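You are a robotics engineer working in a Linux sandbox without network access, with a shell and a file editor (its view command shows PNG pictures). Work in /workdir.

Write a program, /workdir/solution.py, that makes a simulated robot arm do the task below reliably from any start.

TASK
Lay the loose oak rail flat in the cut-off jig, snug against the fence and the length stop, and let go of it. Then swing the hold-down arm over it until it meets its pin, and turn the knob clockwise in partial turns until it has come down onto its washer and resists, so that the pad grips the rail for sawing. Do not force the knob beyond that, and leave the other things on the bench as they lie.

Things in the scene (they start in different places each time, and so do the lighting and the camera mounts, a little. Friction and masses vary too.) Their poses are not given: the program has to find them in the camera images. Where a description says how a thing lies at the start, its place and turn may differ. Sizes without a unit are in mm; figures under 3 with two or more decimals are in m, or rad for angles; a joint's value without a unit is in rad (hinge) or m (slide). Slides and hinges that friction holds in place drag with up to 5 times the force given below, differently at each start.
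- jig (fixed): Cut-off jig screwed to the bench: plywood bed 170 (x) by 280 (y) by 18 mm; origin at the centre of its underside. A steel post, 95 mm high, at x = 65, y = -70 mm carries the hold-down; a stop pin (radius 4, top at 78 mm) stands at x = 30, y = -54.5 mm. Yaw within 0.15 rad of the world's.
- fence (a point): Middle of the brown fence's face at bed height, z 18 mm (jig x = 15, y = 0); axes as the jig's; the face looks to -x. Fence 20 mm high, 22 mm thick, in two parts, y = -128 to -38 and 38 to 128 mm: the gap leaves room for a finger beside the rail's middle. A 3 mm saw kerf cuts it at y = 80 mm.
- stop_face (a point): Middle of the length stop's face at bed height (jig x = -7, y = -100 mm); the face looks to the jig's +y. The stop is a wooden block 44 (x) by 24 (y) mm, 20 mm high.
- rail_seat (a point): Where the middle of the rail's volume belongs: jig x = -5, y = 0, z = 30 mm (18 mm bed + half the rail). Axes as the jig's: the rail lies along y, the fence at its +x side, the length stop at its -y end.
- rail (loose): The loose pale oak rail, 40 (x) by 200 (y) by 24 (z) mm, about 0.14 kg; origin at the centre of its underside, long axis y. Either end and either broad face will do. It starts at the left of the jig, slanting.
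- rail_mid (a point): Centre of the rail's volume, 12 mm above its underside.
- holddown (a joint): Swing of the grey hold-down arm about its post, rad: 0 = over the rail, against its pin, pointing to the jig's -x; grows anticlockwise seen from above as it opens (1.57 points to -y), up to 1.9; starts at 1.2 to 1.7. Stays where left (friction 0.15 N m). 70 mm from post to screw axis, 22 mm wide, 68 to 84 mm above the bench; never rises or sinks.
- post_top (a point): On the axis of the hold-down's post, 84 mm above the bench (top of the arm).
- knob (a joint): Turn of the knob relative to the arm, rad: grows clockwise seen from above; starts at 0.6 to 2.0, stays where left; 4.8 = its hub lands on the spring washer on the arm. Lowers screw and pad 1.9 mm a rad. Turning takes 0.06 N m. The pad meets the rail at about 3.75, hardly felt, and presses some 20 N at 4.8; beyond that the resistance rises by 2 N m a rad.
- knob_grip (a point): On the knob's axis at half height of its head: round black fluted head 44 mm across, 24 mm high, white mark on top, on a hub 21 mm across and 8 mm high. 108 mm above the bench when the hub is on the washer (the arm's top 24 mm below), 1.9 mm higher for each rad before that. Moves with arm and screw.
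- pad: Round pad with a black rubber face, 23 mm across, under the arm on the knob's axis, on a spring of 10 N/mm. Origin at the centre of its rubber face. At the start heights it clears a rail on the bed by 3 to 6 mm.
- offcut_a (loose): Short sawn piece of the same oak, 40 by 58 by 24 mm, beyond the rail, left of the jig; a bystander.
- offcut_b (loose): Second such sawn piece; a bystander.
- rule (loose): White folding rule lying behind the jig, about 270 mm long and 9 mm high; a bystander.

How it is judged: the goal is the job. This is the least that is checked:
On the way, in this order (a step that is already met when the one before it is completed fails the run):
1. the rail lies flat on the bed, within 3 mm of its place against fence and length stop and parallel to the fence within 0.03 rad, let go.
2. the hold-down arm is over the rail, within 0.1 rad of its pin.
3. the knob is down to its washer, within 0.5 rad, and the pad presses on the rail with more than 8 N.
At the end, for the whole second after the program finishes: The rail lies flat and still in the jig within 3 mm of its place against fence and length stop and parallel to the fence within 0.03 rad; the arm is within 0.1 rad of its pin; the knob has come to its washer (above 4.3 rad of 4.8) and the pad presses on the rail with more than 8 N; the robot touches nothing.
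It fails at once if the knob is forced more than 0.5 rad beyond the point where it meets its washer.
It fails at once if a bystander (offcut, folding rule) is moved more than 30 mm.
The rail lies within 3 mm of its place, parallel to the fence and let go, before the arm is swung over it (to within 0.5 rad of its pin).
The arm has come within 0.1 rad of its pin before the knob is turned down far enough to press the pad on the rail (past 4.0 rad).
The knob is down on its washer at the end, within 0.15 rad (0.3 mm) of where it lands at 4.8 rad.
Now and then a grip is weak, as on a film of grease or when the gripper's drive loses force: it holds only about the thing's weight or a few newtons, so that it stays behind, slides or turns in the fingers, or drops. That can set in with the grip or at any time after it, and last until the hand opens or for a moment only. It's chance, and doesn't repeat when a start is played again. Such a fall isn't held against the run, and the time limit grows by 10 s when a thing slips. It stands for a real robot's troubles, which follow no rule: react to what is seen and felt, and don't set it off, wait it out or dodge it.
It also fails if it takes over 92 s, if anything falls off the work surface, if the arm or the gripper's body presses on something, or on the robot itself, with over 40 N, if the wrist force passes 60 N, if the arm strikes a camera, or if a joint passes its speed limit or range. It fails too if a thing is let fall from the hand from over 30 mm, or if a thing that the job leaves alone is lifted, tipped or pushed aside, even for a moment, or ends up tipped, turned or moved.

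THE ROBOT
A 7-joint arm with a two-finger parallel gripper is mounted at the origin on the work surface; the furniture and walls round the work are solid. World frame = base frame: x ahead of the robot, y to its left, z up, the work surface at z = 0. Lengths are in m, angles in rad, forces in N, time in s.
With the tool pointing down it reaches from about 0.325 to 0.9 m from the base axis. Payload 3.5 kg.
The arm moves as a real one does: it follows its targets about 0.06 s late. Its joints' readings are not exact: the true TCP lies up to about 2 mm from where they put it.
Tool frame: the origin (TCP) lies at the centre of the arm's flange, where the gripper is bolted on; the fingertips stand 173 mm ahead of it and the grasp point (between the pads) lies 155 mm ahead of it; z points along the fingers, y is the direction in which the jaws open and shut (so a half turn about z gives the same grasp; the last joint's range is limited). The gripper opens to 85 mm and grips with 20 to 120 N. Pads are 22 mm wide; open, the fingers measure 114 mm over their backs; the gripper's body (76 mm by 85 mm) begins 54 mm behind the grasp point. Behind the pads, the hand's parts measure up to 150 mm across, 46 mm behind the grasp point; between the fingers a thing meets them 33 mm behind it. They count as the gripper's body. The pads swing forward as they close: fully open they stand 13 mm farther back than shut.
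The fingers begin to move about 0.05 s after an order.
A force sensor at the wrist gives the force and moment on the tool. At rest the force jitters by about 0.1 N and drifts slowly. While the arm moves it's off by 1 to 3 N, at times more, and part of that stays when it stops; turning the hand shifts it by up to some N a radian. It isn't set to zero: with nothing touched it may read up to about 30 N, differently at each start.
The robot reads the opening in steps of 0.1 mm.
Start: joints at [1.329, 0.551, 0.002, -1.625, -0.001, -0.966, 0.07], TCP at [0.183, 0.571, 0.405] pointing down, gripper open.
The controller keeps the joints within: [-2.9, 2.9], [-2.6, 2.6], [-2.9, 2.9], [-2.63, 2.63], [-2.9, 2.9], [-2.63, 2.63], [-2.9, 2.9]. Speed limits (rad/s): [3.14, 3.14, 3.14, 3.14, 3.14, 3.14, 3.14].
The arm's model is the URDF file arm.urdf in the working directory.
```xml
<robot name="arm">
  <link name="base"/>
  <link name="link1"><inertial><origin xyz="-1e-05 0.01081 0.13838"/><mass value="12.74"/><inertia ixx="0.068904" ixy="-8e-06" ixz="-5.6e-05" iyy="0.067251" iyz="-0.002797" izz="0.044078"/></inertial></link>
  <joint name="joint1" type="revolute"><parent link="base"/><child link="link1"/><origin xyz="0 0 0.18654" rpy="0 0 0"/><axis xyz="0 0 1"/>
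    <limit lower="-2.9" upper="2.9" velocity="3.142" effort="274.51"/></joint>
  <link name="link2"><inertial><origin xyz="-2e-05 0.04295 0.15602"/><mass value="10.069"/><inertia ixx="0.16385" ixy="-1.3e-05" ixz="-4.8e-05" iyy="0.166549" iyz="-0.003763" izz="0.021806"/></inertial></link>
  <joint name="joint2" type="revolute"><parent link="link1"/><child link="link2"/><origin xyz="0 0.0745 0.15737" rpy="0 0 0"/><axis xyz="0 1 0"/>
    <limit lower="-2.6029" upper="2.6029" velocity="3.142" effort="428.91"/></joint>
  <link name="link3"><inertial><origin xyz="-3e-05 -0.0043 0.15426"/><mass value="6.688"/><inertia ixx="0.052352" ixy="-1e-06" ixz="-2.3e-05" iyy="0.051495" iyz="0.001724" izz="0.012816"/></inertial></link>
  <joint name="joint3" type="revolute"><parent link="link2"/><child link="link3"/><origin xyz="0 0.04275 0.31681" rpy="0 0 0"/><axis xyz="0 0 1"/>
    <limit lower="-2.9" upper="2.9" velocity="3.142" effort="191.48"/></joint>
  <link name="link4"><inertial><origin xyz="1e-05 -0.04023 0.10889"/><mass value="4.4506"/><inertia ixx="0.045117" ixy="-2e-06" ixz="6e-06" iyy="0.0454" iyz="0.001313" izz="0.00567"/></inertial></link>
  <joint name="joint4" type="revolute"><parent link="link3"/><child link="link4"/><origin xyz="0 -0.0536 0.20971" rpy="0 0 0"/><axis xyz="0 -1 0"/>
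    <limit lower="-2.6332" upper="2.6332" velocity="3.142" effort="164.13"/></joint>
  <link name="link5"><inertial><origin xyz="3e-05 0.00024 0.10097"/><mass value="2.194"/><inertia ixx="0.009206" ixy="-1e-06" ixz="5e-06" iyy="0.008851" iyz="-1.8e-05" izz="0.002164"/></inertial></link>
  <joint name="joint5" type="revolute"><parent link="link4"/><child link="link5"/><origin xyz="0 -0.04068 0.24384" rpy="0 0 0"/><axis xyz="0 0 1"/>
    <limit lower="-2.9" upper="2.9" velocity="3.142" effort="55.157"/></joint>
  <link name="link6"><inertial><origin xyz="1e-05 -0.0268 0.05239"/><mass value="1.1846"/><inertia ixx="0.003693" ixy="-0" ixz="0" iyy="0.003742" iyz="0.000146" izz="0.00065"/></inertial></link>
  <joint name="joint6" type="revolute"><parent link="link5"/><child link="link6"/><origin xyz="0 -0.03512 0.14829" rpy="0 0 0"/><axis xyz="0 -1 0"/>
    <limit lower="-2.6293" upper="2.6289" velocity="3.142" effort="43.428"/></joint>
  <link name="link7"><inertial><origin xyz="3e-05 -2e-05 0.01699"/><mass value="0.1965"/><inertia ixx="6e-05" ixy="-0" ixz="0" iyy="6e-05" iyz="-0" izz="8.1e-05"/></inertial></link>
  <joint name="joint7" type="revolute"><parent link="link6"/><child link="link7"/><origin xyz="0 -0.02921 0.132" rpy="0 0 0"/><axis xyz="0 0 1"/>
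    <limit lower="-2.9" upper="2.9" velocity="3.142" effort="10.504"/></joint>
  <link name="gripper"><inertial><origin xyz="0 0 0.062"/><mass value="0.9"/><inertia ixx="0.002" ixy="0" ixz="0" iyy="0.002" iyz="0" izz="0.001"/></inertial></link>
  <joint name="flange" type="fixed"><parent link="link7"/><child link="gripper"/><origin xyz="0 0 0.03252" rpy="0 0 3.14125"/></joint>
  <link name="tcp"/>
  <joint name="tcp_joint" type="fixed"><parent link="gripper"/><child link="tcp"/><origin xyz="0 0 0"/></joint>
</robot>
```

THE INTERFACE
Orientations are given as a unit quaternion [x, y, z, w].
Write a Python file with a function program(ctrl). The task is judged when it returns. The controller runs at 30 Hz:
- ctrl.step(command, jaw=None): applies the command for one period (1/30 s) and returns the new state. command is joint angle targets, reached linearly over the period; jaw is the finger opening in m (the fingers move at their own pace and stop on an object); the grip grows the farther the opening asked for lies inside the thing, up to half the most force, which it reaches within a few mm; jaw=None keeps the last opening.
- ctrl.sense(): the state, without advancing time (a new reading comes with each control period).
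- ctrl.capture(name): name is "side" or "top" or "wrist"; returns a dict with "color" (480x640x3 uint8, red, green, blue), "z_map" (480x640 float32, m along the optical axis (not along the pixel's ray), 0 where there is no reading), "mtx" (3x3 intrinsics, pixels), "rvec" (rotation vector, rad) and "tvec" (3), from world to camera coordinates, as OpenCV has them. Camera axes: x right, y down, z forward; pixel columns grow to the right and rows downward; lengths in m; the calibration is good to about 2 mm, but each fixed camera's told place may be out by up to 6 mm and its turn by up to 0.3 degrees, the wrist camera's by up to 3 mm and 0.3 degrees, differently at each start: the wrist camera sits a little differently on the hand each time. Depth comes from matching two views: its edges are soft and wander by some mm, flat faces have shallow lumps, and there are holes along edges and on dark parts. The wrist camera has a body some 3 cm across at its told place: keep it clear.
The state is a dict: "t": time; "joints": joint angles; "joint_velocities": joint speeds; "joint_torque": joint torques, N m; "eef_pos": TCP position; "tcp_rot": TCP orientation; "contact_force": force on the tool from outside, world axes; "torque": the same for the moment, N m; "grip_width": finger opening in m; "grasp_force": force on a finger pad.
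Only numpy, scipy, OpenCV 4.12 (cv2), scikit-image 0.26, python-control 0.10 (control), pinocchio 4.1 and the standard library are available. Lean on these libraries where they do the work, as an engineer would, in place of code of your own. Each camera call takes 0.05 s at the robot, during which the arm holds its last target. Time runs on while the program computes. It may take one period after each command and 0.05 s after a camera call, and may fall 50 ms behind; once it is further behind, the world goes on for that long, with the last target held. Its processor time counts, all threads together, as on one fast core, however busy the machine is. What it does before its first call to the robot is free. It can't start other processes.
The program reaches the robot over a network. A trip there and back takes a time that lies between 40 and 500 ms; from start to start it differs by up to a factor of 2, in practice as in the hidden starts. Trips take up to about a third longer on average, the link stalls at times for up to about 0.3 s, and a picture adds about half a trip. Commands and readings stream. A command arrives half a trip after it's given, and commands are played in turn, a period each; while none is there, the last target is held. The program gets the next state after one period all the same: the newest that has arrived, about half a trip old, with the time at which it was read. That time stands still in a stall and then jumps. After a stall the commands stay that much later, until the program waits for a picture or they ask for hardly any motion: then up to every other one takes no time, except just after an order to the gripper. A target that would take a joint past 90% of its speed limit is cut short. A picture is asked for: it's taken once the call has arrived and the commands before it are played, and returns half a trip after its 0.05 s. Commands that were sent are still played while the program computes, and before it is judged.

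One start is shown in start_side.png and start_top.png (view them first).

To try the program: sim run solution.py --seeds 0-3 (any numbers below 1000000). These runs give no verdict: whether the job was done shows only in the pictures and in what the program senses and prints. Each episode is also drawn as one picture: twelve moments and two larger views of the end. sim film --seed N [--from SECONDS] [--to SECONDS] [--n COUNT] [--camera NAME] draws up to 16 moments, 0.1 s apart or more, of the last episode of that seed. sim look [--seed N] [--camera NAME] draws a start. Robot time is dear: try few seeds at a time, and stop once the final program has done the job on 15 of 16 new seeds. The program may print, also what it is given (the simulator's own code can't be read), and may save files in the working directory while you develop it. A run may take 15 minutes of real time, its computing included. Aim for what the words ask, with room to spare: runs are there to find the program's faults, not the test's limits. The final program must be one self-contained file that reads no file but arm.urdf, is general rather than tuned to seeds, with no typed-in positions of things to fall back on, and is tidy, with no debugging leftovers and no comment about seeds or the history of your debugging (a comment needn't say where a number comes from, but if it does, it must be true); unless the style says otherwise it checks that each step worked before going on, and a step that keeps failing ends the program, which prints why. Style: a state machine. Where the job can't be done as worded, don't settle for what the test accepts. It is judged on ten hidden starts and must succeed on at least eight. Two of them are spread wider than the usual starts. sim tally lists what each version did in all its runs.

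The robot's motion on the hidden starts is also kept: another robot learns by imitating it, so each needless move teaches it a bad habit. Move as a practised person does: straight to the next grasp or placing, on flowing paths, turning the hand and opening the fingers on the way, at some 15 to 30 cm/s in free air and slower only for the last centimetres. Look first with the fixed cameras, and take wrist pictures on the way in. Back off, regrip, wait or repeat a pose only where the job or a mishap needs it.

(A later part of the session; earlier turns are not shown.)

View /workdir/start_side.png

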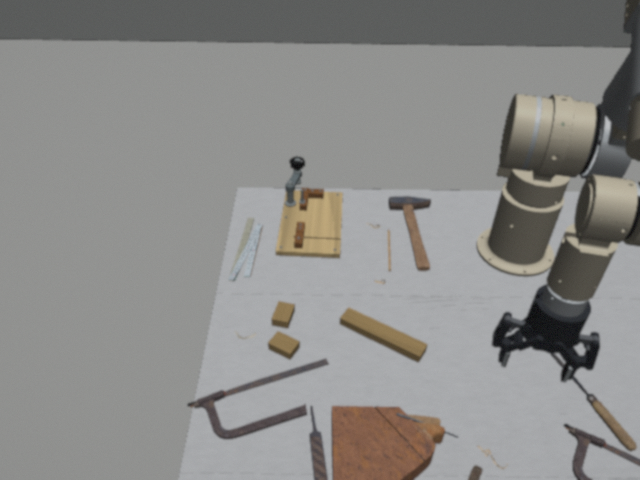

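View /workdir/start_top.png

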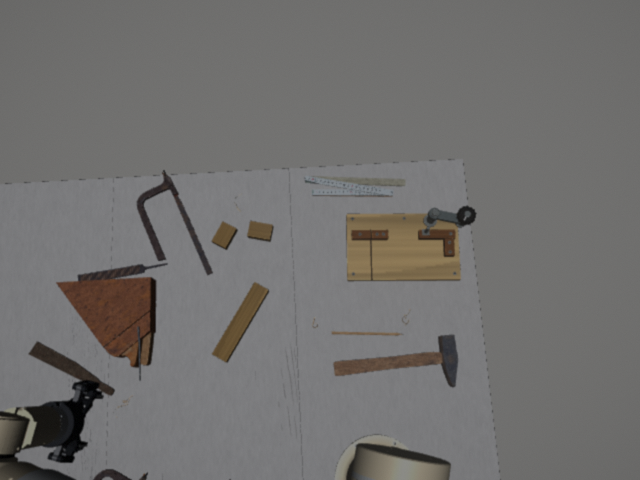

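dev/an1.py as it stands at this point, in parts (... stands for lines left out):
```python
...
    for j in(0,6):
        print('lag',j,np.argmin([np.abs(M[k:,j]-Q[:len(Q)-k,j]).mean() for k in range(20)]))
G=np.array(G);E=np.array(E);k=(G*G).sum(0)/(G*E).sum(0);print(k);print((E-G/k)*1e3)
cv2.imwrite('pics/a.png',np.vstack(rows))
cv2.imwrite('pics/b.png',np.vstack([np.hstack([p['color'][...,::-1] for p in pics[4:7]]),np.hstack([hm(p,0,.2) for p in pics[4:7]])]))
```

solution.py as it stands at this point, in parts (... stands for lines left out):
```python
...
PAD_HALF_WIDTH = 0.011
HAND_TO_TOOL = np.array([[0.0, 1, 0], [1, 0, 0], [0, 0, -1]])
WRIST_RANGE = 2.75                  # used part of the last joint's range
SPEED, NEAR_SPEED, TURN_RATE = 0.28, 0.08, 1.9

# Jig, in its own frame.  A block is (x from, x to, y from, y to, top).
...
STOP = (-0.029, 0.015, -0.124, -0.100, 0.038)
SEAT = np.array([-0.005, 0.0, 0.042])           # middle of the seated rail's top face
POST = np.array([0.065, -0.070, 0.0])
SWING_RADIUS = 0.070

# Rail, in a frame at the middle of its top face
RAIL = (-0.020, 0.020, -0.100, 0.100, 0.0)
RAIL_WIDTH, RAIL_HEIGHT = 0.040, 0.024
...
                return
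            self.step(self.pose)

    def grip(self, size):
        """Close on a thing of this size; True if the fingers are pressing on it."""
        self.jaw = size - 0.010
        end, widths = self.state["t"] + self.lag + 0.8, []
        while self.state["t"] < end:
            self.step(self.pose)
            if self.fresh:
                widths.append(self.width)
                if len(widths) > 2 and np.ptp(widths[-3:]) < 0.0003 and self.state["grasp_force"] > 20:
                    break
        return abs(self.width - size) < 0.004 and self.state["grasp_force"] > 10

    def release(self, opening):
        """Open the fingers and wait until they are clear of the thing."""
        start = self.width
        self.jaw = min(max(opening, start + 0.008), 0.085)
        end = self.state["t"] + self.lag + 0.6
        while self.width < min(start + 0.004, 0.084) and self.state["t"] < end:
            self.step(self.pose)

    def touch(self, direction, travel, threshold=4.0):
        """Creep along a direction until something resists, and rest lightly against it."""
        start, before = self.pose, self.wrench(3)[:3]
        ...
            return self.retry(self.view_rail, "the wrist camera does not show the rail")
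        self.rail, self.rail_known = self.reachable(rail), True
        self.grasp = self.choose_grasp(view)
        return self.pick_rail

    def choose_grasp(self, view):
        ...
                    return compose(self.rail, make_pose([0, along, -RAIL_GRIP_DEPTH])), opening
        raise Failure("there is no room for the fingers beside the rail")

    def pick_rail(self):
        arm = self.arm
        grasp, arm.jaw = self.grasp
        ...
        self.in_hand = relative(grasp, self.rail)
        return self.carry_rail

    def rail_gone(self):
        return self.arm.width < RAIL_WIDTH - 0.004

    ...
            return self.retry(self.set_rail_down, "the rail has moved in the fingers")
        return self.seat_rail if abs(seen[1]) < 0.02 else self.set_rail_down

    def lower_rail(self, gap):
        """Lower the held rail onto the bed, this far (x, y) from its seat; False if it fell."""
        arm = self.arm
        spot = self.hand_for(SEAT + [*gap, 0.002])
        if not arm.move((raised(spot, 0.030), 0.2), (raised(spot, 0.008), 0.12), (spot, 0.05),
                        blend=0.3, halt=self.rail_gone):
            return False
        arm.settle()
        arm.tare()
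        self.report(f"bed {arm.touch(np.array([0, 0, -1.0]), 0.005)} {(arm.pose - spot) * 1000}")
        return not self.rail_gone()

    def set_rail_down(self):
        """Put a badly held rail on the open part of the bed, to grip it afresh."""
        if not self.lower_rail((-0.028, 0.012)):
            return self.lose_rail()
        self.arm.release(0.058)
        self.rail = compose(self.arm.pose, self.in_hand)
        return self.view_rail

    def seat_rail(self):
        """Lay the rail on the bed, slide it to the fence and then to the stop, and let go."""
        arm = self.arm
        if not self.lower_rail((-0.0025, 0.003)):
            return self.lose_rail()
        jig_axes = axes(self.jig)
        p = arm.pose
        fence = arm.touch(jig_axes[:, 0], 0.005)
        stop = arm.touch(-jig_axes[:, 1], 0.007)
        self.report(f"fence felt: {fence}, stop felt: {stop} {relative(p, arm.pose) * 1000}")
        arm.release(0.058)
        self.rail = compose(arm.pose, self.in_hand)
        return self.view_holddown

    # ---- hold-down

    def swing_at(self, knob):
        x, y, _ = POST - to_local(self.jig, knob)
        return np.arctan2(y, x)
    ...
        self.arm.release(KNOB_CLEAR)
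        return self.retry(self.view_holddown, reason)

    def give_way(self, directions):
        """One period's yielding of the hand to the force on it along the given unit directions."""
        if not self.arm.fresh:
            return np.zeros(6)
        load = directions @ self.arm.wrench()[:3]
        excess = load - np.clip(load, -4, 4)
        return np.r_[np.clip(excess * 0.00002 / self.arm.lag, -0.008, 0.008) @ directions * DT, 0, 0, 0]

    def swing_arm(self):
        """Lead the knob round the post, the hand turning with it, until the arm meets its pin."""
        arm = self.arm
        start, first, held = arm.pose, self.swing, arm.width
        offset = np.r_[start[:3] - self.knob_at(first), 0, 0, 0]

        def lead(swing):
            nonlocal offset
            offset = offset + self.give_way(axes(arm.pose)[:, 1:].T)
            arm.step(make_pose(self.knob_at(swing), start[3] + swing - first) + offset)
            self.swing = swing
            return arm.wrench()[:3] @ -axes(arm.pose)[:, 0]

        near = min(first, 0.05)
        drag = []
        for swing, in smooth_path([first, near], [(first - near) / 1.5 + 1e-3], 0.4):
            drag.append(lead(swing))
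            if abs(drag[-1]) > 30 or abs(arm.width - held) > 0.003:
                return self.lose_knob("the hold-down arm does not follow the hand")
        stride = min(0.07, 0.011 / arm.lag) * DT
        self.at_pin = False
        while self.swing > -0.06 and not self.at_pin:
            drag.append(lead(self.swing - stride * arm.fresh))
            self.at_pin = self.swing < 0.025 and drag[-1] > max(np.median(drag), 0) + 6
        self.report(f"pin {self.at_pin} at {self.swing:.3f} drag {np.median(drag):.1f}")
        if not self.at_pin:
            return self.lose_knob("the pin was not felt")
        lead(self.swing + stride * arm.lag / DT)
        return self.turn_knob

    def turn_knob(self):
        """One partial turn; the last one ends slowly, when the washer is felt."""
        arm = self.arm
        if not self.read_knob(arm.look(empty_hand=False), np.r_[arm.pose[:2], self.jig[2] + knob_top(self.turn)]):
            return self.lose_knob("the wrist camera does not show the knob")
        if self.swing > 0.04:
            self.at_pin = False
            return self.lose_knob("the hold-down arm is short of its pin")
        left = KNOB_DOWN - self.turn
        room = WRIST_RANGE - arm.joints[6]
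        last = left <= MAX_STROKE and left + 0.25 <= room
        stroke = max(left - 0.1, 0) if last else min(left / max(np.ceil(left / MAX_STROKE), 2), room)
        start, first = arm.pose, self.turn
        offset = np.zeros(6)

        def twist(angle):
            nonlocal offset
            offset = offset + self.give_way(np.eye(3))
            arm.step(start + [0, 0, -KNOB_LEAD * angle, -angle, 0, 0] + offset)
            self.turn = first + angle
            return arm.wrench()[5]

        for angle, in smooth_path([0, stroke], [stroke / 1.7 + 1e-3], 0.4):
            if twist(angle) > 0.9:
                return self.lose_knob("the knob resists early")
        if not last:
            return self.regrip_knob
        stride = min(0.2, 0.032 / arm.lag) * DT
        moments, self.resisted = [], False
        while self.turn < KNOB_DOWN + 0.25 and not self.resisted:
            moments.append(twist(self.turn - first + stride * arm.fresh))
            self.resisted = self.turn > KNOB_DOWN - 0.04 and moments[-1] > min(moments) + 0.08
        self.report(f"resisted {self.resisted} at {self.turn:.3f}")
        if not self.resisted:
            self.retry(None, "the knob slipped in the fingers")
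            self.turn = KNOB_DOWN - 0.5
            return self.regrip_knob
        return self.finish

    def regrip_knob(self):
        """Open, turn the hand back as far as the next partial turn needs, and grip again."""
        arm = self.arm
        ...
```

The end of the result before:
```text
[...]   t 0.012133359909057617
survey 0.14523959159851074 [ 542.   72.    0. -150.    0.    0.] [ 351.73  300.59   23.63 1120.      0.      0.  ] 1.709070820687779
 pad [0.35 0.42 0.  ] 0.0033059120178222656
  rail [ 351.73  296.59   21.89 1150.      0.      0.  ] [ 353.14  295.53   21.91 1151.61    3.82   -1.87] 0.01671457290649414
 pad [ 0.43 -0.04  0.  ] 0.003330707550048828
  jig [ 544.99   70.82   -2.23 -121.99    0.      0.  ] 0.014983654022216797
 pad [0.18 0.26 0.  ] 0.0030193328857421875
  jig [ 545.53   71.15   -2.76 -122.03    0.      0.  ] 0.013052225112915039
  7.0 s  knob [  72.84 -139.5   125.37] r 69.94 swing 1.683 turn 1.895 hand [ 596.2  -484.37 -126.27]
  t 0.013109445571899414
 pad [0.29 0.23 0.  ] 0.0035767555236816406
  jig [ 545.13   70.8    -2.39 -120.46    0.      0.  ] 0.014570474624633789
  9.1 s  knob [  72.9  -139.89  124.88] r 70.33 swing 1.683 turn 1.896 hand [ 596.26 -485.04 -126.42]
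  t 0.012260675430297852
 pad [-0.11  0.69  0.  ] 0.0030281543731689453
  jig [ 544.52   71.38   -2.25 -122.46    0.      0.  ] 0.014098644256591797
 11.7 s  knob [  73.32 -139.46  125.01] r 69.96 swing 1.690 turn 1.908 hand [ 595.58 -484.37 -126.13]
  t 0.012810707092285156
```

```bash
cd /workdir; mkdir -p logs; cat > dev/wrap.py <<'E'
import sys,os,pickle,traceback; sys.path.insert(0,'/workdir')
import numpy as np
np.set_printoptions(precision=1,suppress=True,linewidth=160)
import solution
class W:
    def __init__(s,c): s.c=c;s.L=[];s.P=[];s.job=None;s.name=''
    def sense(s): return s.c.sense()
    def jaw(s,j): return j
    def step(s,q,jaw=None):
        st=s.c.step(q,s.jaw(jaw));s.L.append((np.array(q),jaw,st,s.job.arm.pose.copy(),s.job.arm.zero.copy(),s.name));return st
    def capture(s,n):
        p=s.c.capture(n);s.P.append((n,p,s.c.sense(),s.name));return p
def program(ctrl,W=W):
    w=W(ctrl);job=w.job=solution.Job(w);st=job.survey
    try:
        while st is not None:
            w.name=st.__name__;st=st()
    except solution.Failure as f: print('stopped',f)
    except Exception: print(traceback.format_exc())
    finally:
        tag='%d_%d'%(round(job.jig[0]*1e3),os.getpid());print('LOG',tag)
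        pickle.dump((w.L,w.P),open('/workdir/logs/%s.pkl'%tag,'wb'))
E
cat > dev/plot.py <<'E'
import sys,pickle,numpy as np,matplotlib.pyplot as plt
sys.path.insert(0,'.');from solution import *
tags=sys.argv[1:];fig,ax=plt.subplots(4*len(tags),1,figsize=(20,7.5*len(tags)))
for n,tag in enumerate(tags):
    L,P=pickle.load(open('logs/%s.pkl'%tag,'rb'));g=lambda k:np.array([l[2][k] for l in L]);t=g('t');Z=np.array([l[4] for l in L]);pose=np.array([l[3] for l in L])
    Fw=g('contact_force')-np.where(Z[:,:3]==0,g('contact_force')[0],Z[:,:3]);Fh=np.array([f@axes(p) for f,p in zip(Fw,pose)]);a=ax[4*n:]
    a[0].plot(t,Fh);a[0].legend('xyz');a[1].plot(t,g('torque')[:,2]-Z[:,5]);a[2].plot(t,g('grip_width')*1e3);a[2].plot(t,g('grasp_force'))
    v=np.linalg.norm(np.diff(pose[:,:3],axis=0),axis=1)*30;a[3].plot(t[1:],v);a[3].plot(t[1:],np.diff(pose[:,3])*3);a[3].plot(t,pose[:,2])
    for i in range(1,len(L)):
        if L[i][5]!=L[i-1][5]: a[0].axvline(t[i],c='k',lw=.5);a[0].text(t[i],a[0].get_ylim()[1],L[i][5])
    for b in a[:4]: b.grid()
plt.tight_layout();plt.savefig('pics/a.png',dpi=95)
E
sim run dev/wrap.py --seeds 2-3
```

```text
seed 2: ran (26.12 s, 0.17 s of it while the program computed)
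  peaks (forces smoothed over 0.04 s; joint_speed as a share of its limit): {'wrist_N': 17.99, 'joint_speed': 0.54}
  printed:
      5.3 s  slip [ 0.7 -0.  -0.5 -2.2  5.4  0.8]
      6.8 s  bed True [ 0.   0.  -1.8  0.   0.   0. ]
      9.3 s  fence felt: True, stop felt: True [ 4.  -4.5  0.   0.   0.   0. ]
     10.9 s  jig change [ 1.1  0.4 -0.6  1.6 -0.   0. ]
     10.9 s  seat [ 0.2  0.8  0.1 -4.6  2.4 -1. ]
     10.9 s  knob [  72.6 -139.9  126.1] r 70.26 swing 1.678 turn 1.549 hand [  1.2   0.1 -51.2]
     15.0 s  pin False at -0.062 drag -5.9
     15.2 s  the pin was not felt
     15.9 s  jig change [-1.2 -1.9  0.1  0.8 -0.   0. ]
     15.9 s  knob [ -5.1 -69.6 126. ] r 70.06 swing -0.005 turn 1.613 hand [  6.  -1. -50.]
     18.2 s  pin False at -0.061 drag 1.2
     18.4 s  the pin was not felt
     19.2 s  jig change [-0.7  0.2 -0.  -0.   0.   0. ]
     19.2 s  knob [ -5.1 -69.7 125.9] r 70.07 swing -0.005 turn 1.667 hand [  3.8  -0.7 -50.2]
     21.5 s  pin False at -0.061 drag 1.2
     21.6 s  the pin was not felt
     22.3 s  jig change [-0.6 -0.1  0.  -0.8  0.   0. ]
     22.3 s  knob [ -5.  -69.7 125.8] r 70.02 swing -0.004 turn 1.721 hand [  4.1  -0.5 -50.1]
     24.6 s  pin False at -0.060 drag 1.5
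     24.8 s  the pin was not felt
    stopped the pin was not felt (4 times)
    LOG 525_1259
seed 3: ran (26.78 s, 0.17 s of it while the program computed)
  peaks (forces smoothed over 0.04 s; joint_speed as a share of its limit): {'wrist_N': 14.55, 'joint_speed': 0.56}
  printed:
      5.5 s  slip [ 0.6 -0.  -0.8  2.9 -0.2  0.8]
      7.3 s  bed True [ 0.   0.  -1.9  0.   0.   0. ]
      9.9 s  fence felt: True, stop felt: True [ 4.  -4.2  0.   0.  -0.   0. ]
     11.4 s  jig change [ 1.5 -0.3 -0.2  3.  -0.   0. ]
     11.4 s  seat [ 0.5  0.4 -0.   2.9  6.9 -2.1]
     11.4 s  knob [  49.1 -138.5  125.8] r 70.28 swing 1.343 turn 1.506 hand [  9.2   0.6 -51. ]
     15.3 s  pin False at -0.062 drag -6.7
     15.5 s  the pin was not felt
     16.2 s  jig change [-1.  -0.4  0.3  2.3 -0.   0. ]
     16.2 s  knob [ -5.  -70.6 125.6] r 69.96 swing 0.008 turn 1.580 hand [  5.4  -0.6 -50.4]
     18.7 s  pin False at -0.062 drag 0.1
     18.8 s  the pin was not felt
     19.5 s  jig change [-0.6  0.2 -0.   0.4 -0.   0. ]
     19.5 s  knob [ -5.  -70.5 125.5] r 69.98 swing 0.007 turn 1.650 hand [  4.7  -0.4 -50.7]
     22.0 s  pin False at -0.060 drag 1.1
     22.1 s  the pin was not felt
     22.8 s  jig change [-0.6  0.1  0.   0.7 -0.   0. ]
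     22.8 s  knob [ -5.1 -70.6 125.3] r 70.06 swing 0.008 turn 1.717 hand [  4.8  -0.4 -50.6]
     25.3 s  pin False at -0.062 drag 0.4
     25.4 s  the pin was not felt
    stopped the pin was not felt (4 times)
    LOG 513_1260
seed 2 drawn, picture: /workdir/pics/film_7_2.png
seed 3 drawn, picture: /workdir/pics/film_7_3.png
2 run
```

```bash
cd /workdir; python dev/plot.py 525_1259 513_1260
```

View /workdir/pics/a.png

View /workdir/pics/film_7_2.png

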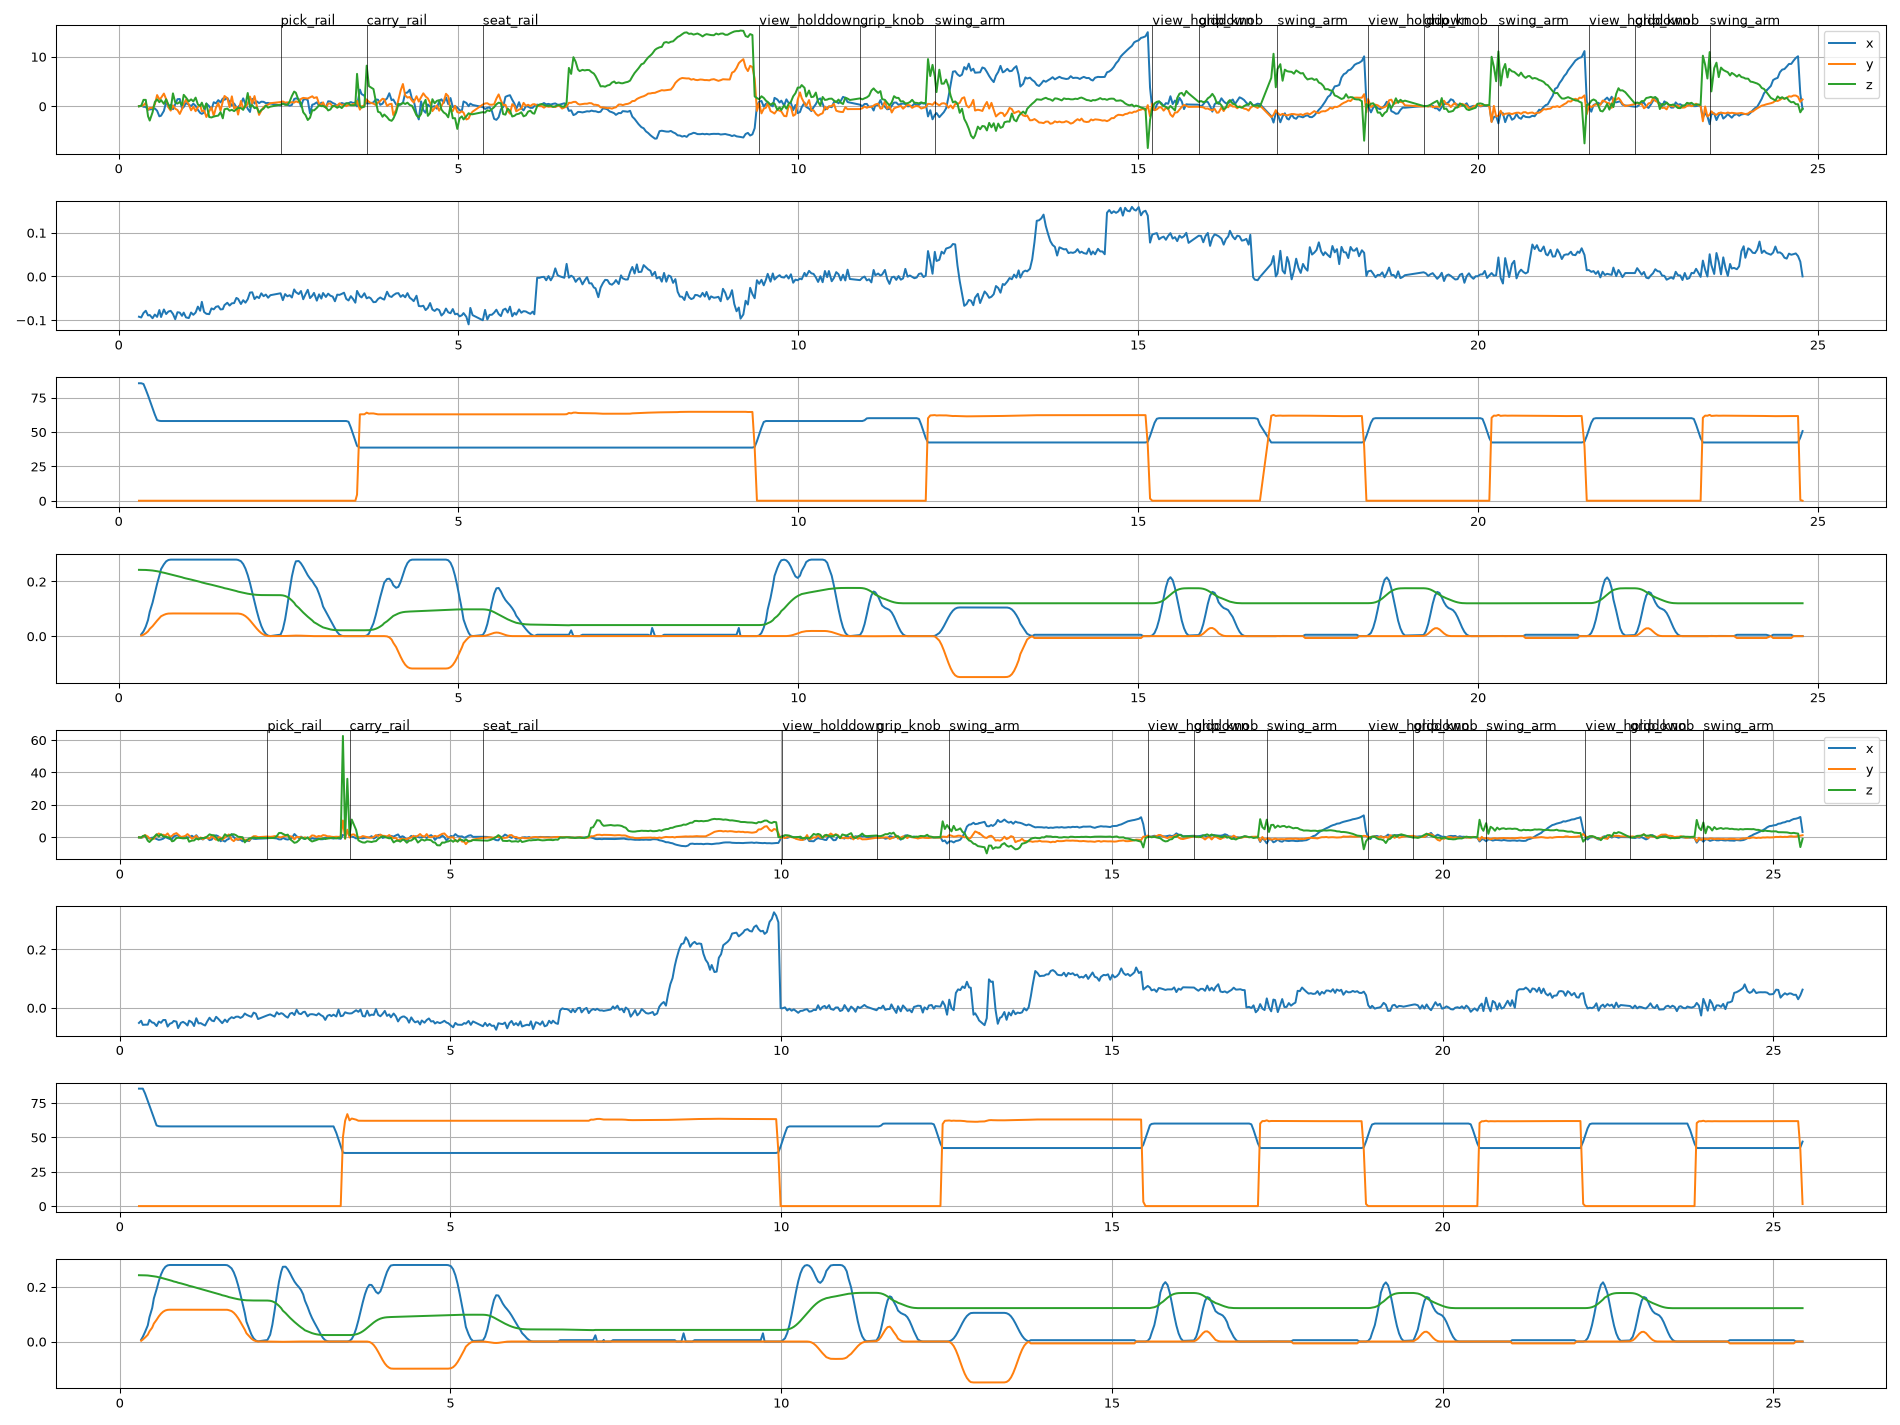

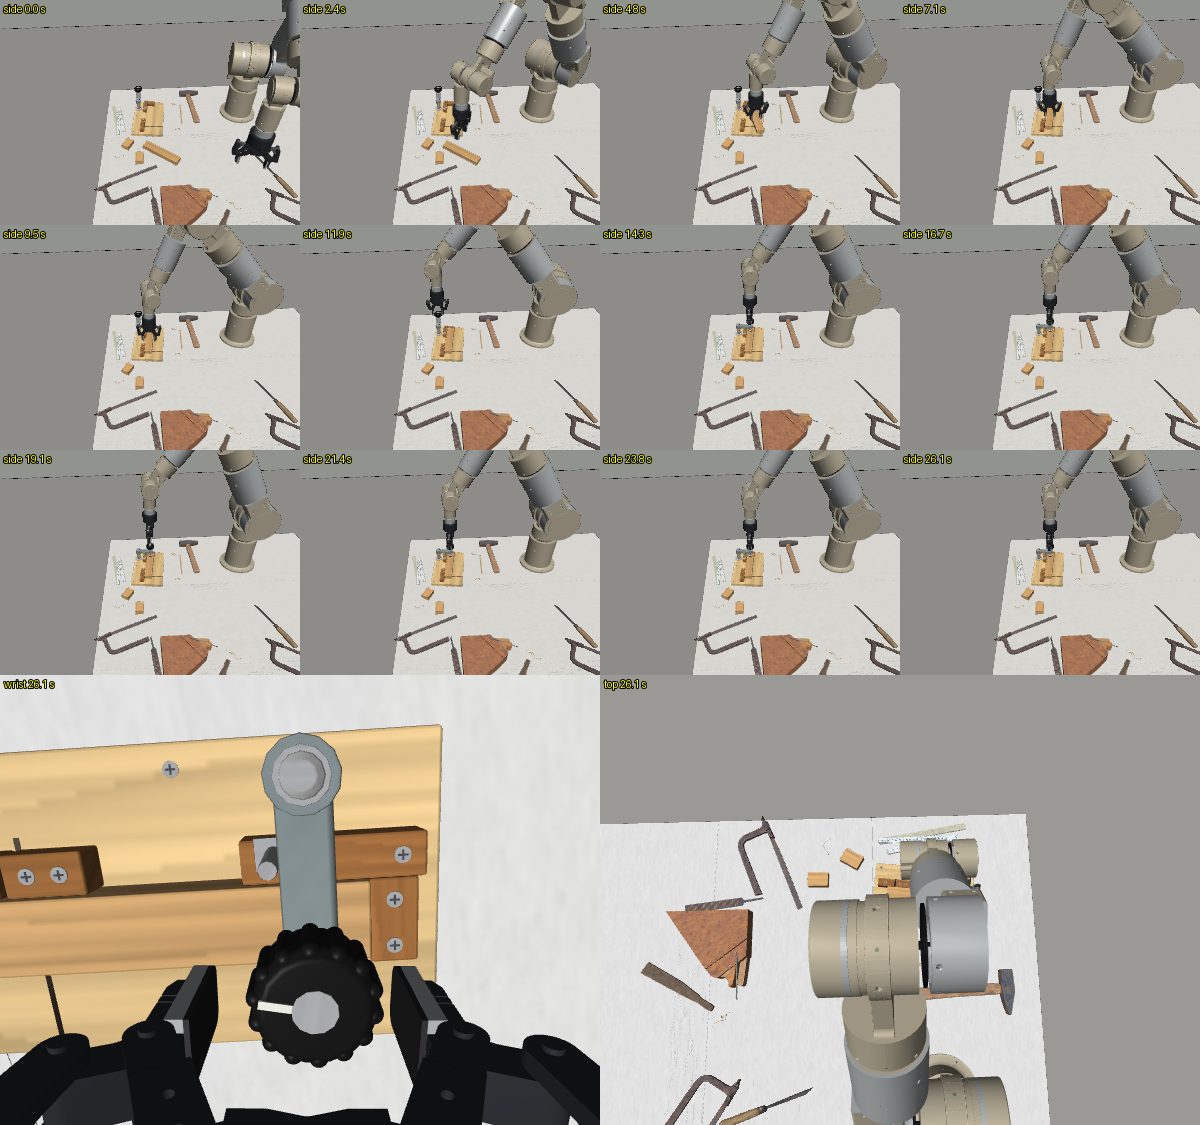

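```bash
cd /workdir; cat > dev/ed1.py <<'E'
import re
s=open('solution.py').read()
def sub(a,b,new):
    global s
    i=s.index(a);j=s.index(b,i);s=s[:i]+new+s[j:]
sub('    def grip(self, size):','    def release(','''    def grip(self, size):
        """Close on a thing of this size, the last bit softly; True if the fingers press on it."""
        end, widths = self.state["t"] + self.lag + 0.9, []
        self.jaw = self.jaw or self.width
        while self.state["t"] < end:
            self.jaw = max(self.jaw - (0.004 if self.jaw > size + 0.005 else 0.0015), size - 0.010)
            self.step(self.pose)
            if self.fresh:
                widths.append(self.width)
                if len(widths) > 2 and np.ptp(widths[-3:]) < 0.0003 and self.state["grasp_force"] > 40:
                    break
        self.jaw = size - 0.010
        return abs(self.width - size) < 0.004 and self.state["grasp_force"] > 15

''')
sub('    def touch(','    def look(','''    def touch(self, directions, travel, overrun):
        """Creep along the unit directions at once, along each until something resists there.
        `overrun` is how far the hand may go before it can know.  True if all were felt."""
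        start, stride = self.pose, overrun / self.lag * DT
        distance, felt, waited = np.zeros(len(directions)), np.zeros(len(directions), bool), 0.0
        while not felt.all() and waited <= self.lag:
            if self.fresh:
                waited += DT * (felt | (distance >= travel)).all()
                distance = np.minimum(distance + stride * ~felt, travel)
            self.step(start + np.r_[distance @ directions, 0, 0, 0])
            force = self.wrench()[:3]
            against = -directions @ force
            rubbing = 0.35 * np.sqrt(np.maximum(force @ force - against ** 2, 0))
            felt |= against > 3.5 + rubbing
        return felt.all()

''')
sub('    def pick_rail(','    def rail_gone(','''    def reach_rail(self):
        grasp, self.arm.jaw = self.grasp
        self.arm.move((compose(grasp, make_pose([0, 0, 0.06])), SPEED),
                      (compose(grasp, make_pose([0, 0, 0.015])), 0.2), (grasp, NEAR_SPEED), blend=0.3)
        self.in_hand = relative(grasp, self.rail)
        return self.grip_rail

    def grip_rail(self):
        arm = self.arm
        if arm.grip(RAIL_WIDTH):
            return self.carry_rail
        between_fingers = abs(arm.width - RAIL_WIDTH) < 0.004
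        arm.release(self.grasp[1])
        return self.retry(self.grip_rail if between_fingers else self.view_rail, "the grip on the rail did not hold")

''')
s=s.replace('return self.pick_rail','return self.reach_rail')
sub('    def lower_rail(','    # ---- hold-down','''    def lower_rail(self, gap):
        """Lower the held rail to just over the bed, this far (x, y) from its seat; False if it fell."""
        arm = self.arm
        spot = self.hand_for(SEAT + [*gap, 0.0015])
        arm.move((raised(spot, 0.030), 0.2), (raised(spot, 0.008), 0.12), (spot, 0.05), blend=0.3, halt=self.rail_gone)
        arm.settle()
        arm.tare()
        return not self.rail_gone()

    def put_down(self):
        """Feel for the bed and let go of the rail."""
        arm = self.arm
        p = arm.pose
        felt = arm.touch(np.array([[0, 0, -1.0]]), 0.004, 0.0007)
        self.report(f"bed felt: {felt} {relative(p, arm.pose) * 1000}")
        arm.release(self.grasp[1])
        self.rail = compose(arm.pose, self.in_hand)

    def set_rail_down(self):
        """Put a badly held rail on the open part of the bed, to grip it afresh."""
        if not self.lower_rail((-0.028, 0.012)):
            return self.lose_rail()
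        self.put_down()
        return self.view_rail

    def seat_rail(self):
        """Bring the rail into the corner of fence and stop by feel, and lay it down there."""
        arm = self.arm
        if not self.lower_rail((-0.003, 0.003)):
            return self.lose_rail()
        p = arm.pose
        felt = arm.touch(axes(self.jig)[:, :2].T * [[1], [-1]], 0.008, 0.0015)
        self.report(f"corner felt: {felt} {relative(p, arm.pose) * 1000}")
        self.put_down()
        return self.view_holddown

''')
sub('    def give_way(','    def regrip_knob(','''    def give_way(self, directions):
        """One period's yielding of the hand to the force on it along the given unit directions."""
        load = directions @ self.arm.wrench()[:3]
        excess = (load - np.clip(load, -4, 4)) @ directions
        speed = np.clip(0.3 * excess / STIFFNESS / self.arm.lag, -0.01, 0.01)
        return np.r_[speed * DT * self.arm.fresh, 0, 0, 0]

    def swing_arm(self):
        """Lead the knob round the post, the hand turning with it, until the arm meets its pin."""
        arm = self.arm
        start, first, held = arm.pose, self.swing, arm.width
        offset = np.r_[start[:3] - self.knob_at(first), 0, 0, 0]

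        def lead(swing):
            nonlocal offset
            offset = offset + self.give_way(axes(arm.pose)[:, 1:].T)
            arm.step(make_pose(self.knob_at(swing), start[3] + max(swing, 0) - first) + offset)
            self.swing = swing
            return arm.wrench()[:3] @ axes(arm.pose)[:, 0]

        drag = []
        for swing, in smooth_path([first, 0.01], [abs(first) / 1.6], 0.4):
            drag.append(lead(swing))
            if drag[-1] > 30 or abs(arm.width - held) > 0.003:
                return self.lose_knob("the hold-down arm does not follow the hand")
        running = np.median(drag) if first > 0.5 else MAX_SWING_DRAG
        stride = 0.0018 / SWING_RADIUS / arm.lag * DT
        self.at_pin = False
        while self.swing > -0.14 and not self.at_pin and abs(arm.width - held) < 0.003:
            self.at_pin = lead(self.swing - stride * arm.fresh) > running + 4
        self.report(f"pin {self.at_pin} at {self.swing:.3f} drag {np.median(drag):.1f}")
        return self.turn_knob if self.at_pin else self.lose_knob("the pin was not felt")

    def turn_knob(self):
        """One partial turn; the last one ends slowly, when the washer is felt."""
        arm = self.arm
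        if not self.read_knob(arm.look(empty_hand=False), self.knob_at(0)):
            return self.lose_knob("the wrist camera does not show the knob")
        if self.swing > 0.04:
            self.at_pin = False
            return self.lose_knob("the hold-down arm is short of its pin")
        left = KNOB_DOWN - self.turn
        room = WRIST_RANGE - arm.joints[6]
        last = left <= MAX_STROKE and left + 0.25 <= room
        stroke = max(left - 0.08, 0) if last else min(left / max(np.ceil(left / MAX_STROKE), 2), room)
        start, first = arm.pose, self.turn
        # The hand turns about the knob's axis, leaning a little towards the pin.
        centring = np.r_[(self.knob + 0.001 * axes(self.jig)[:, 1] - start[:3])[:2], 0, 0, 0, 0]
        offset = np.zeros(6)

        def twist(angle):
            nonlocal offset
            offset = offset + self.give_way(np.eye(3))
            arm.step(start + [0, 0, -KNOB_LEAD * angle, -angle, 0, 0] + min(angle / 0.3, 1) * centring + offset)
            self.turn = first + angle
            return arm.wrench()[5]

        for angle, in smooth_path([0, stroke], [stroke / 1.7 + 1e-3], 0.4):
            if twist(angle) > 0.9:
                return self.lose_knob("the knob resists early")
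        if not last:
            return self.regrip_knob
        stride = min(0.2, 0.032 / arm.lag) * DT
        moments, self.resisted = [], False
        while self.turn < KNOB_DOWN + 0.25 and not self.resisted:
            moments.append(twist(self.turn - first + stride * arm.fresh))
            self.resisted = self.turn > KNOB_DOWN - 0.04 and moments[-1] > min(moments) + 0.08
        self.report(f"resisted {self.resisted} at {self.turn:.3f}")
        if not self.resisted:
            self.retry(None, "the knob slipped in the fingers")
            self.turn = KNOB_DOWN - 0.5
            return self.regrip_knob
        return self.finish

''')
s=s.replace("SPEED, NEAR_SPEED, TURN_RATE","STIFFNESS = np.array([4e3, 4e3, 15e3])      # of the gripping hand, N/m\nSPEED, NEAR_SPEED, TURN_RATE",1)
s=s.replace("SWING_RADIUS = 0.070\n","SWING_RADIUS = 0.070\nMAX_SWING_DRAG = 11.0                           # at the knob\n",1)
open('solution.py','w').write(s)
E
python dev/ed1.py; sim run dev/wrap.py --seeds 2-3 | tee out.txt; python dev/plot.py $(grep LOG out.txt | awk '{print $2}')
```

View /workdir/pics/a.png

```text
seed 2: ran (19.39 s, 0.17 s of it while the program computed)
  peaks (forces smoothed over 0.04 s; joint_speed as a share of its limit): {'wrist_N': 19.84, 'joint_speed': 0.6}
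  printed:
      5.4 s  slip [ 0.7 -0.  -0.4 -2.3  2.4  0.5]
      6.9 s  corner felt: True [ 7.8 -5.9  0.   0.   0.   0. ]
      7.1 s  bed felt: True [ 0.   0.  -1.2  0.   0.   0. ]
      8.7 s  jig change [ 1.   0.6 -0.6  1.6 -0.   0. ]
      8.7 s  seat [-0.3  0.8  0.1  2.8 -3.9 -0.5]
      8.7 s  knob [  72.5 -139.9  126.1] r 70.27 swing 1.678 turn 1.548 hand [  1.1   0.3 -51.2]
     11.7 s  pin True at -0.060 drag 6.0
     11.8 s  knob [ -5.7 -71.  126.2] r 70.69 swing 0.014 turn 1.566 hand [ 4.9 -0.8  5.2]
     15.0 s  knob [ -5.8 -71.1 123.1] r 70.85 swing 0.015 turn 3.183 hand [-0.4 -0.6  5.2]
     17.0 s  resisted True at 4.840
     18.1 s  knob [ -6.6 -70.7 120.2] r 71.65 swing 0.010 turn 4.811 hand [  0.4   0.9 -54.9]
     18.1 s  done: arm at 0.010 rad, knob at 4.81 rad
    LOG 528_1344
seed 3: ran (20.04 s, 0.17 s of it while the program computed)
  peaks (forces smoothed over 0.04 s; joint_speed as a share of its limit): {'wrist_N': 20.31, 'joint_speed': 0.6}
  printed:
      5.6 s  slip [ 0.6  0.  -0.7  3.  -0.9  0.6]
      7.8 s  corner felt: False [ 8.  -5.5  0.   0.   0.   0. ]
      8.1 s  bed felt: True [ 0.   0.  -1.7  0.   0.   0. ]
      9.7 s  jig change [ 1.4 -0.3 -0.2  3.1 -0.   0. ]
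      9.7 s  seat [ 0.7  0.3 -0.   6.7  6.8 -2.6]
      9.7 s  knob [  49.2 -138.5  125.8] r 70.27 swing 1.344 turn 1.508 hand [  9.2   0.6 -51. ]
     12.7 s  pin True at -0.092 drag 7.7
     12.8 s  knob [ -5.2 -71.  126.3] r 70.16 swing 0.014 turn 1.525 hand [ 7.1 -0.4  5.8]
     15.9 s  knob [ -5.8 -71.1 123.1] r 70.83 swing 0.016 turn 3.163 hand [-0.2 -1.1  5.8]
     17.8 s  resisted True at 4.847
     18.7 s  knob [ -6.2 -70.1 119.7] r 71.24 swing 0.001 turn 4.801 hand [  0.3   0.3 -54.7]
     18.7 s  done: arm at 0.001 rad, knob at 4.80 rad
    LOG 515_1345
seed 2 drawn, picture: /workdir/pics/film_9_2.png
seed 3 drawn, picture: /workdir/pics/film_9_3.png
2 run
```

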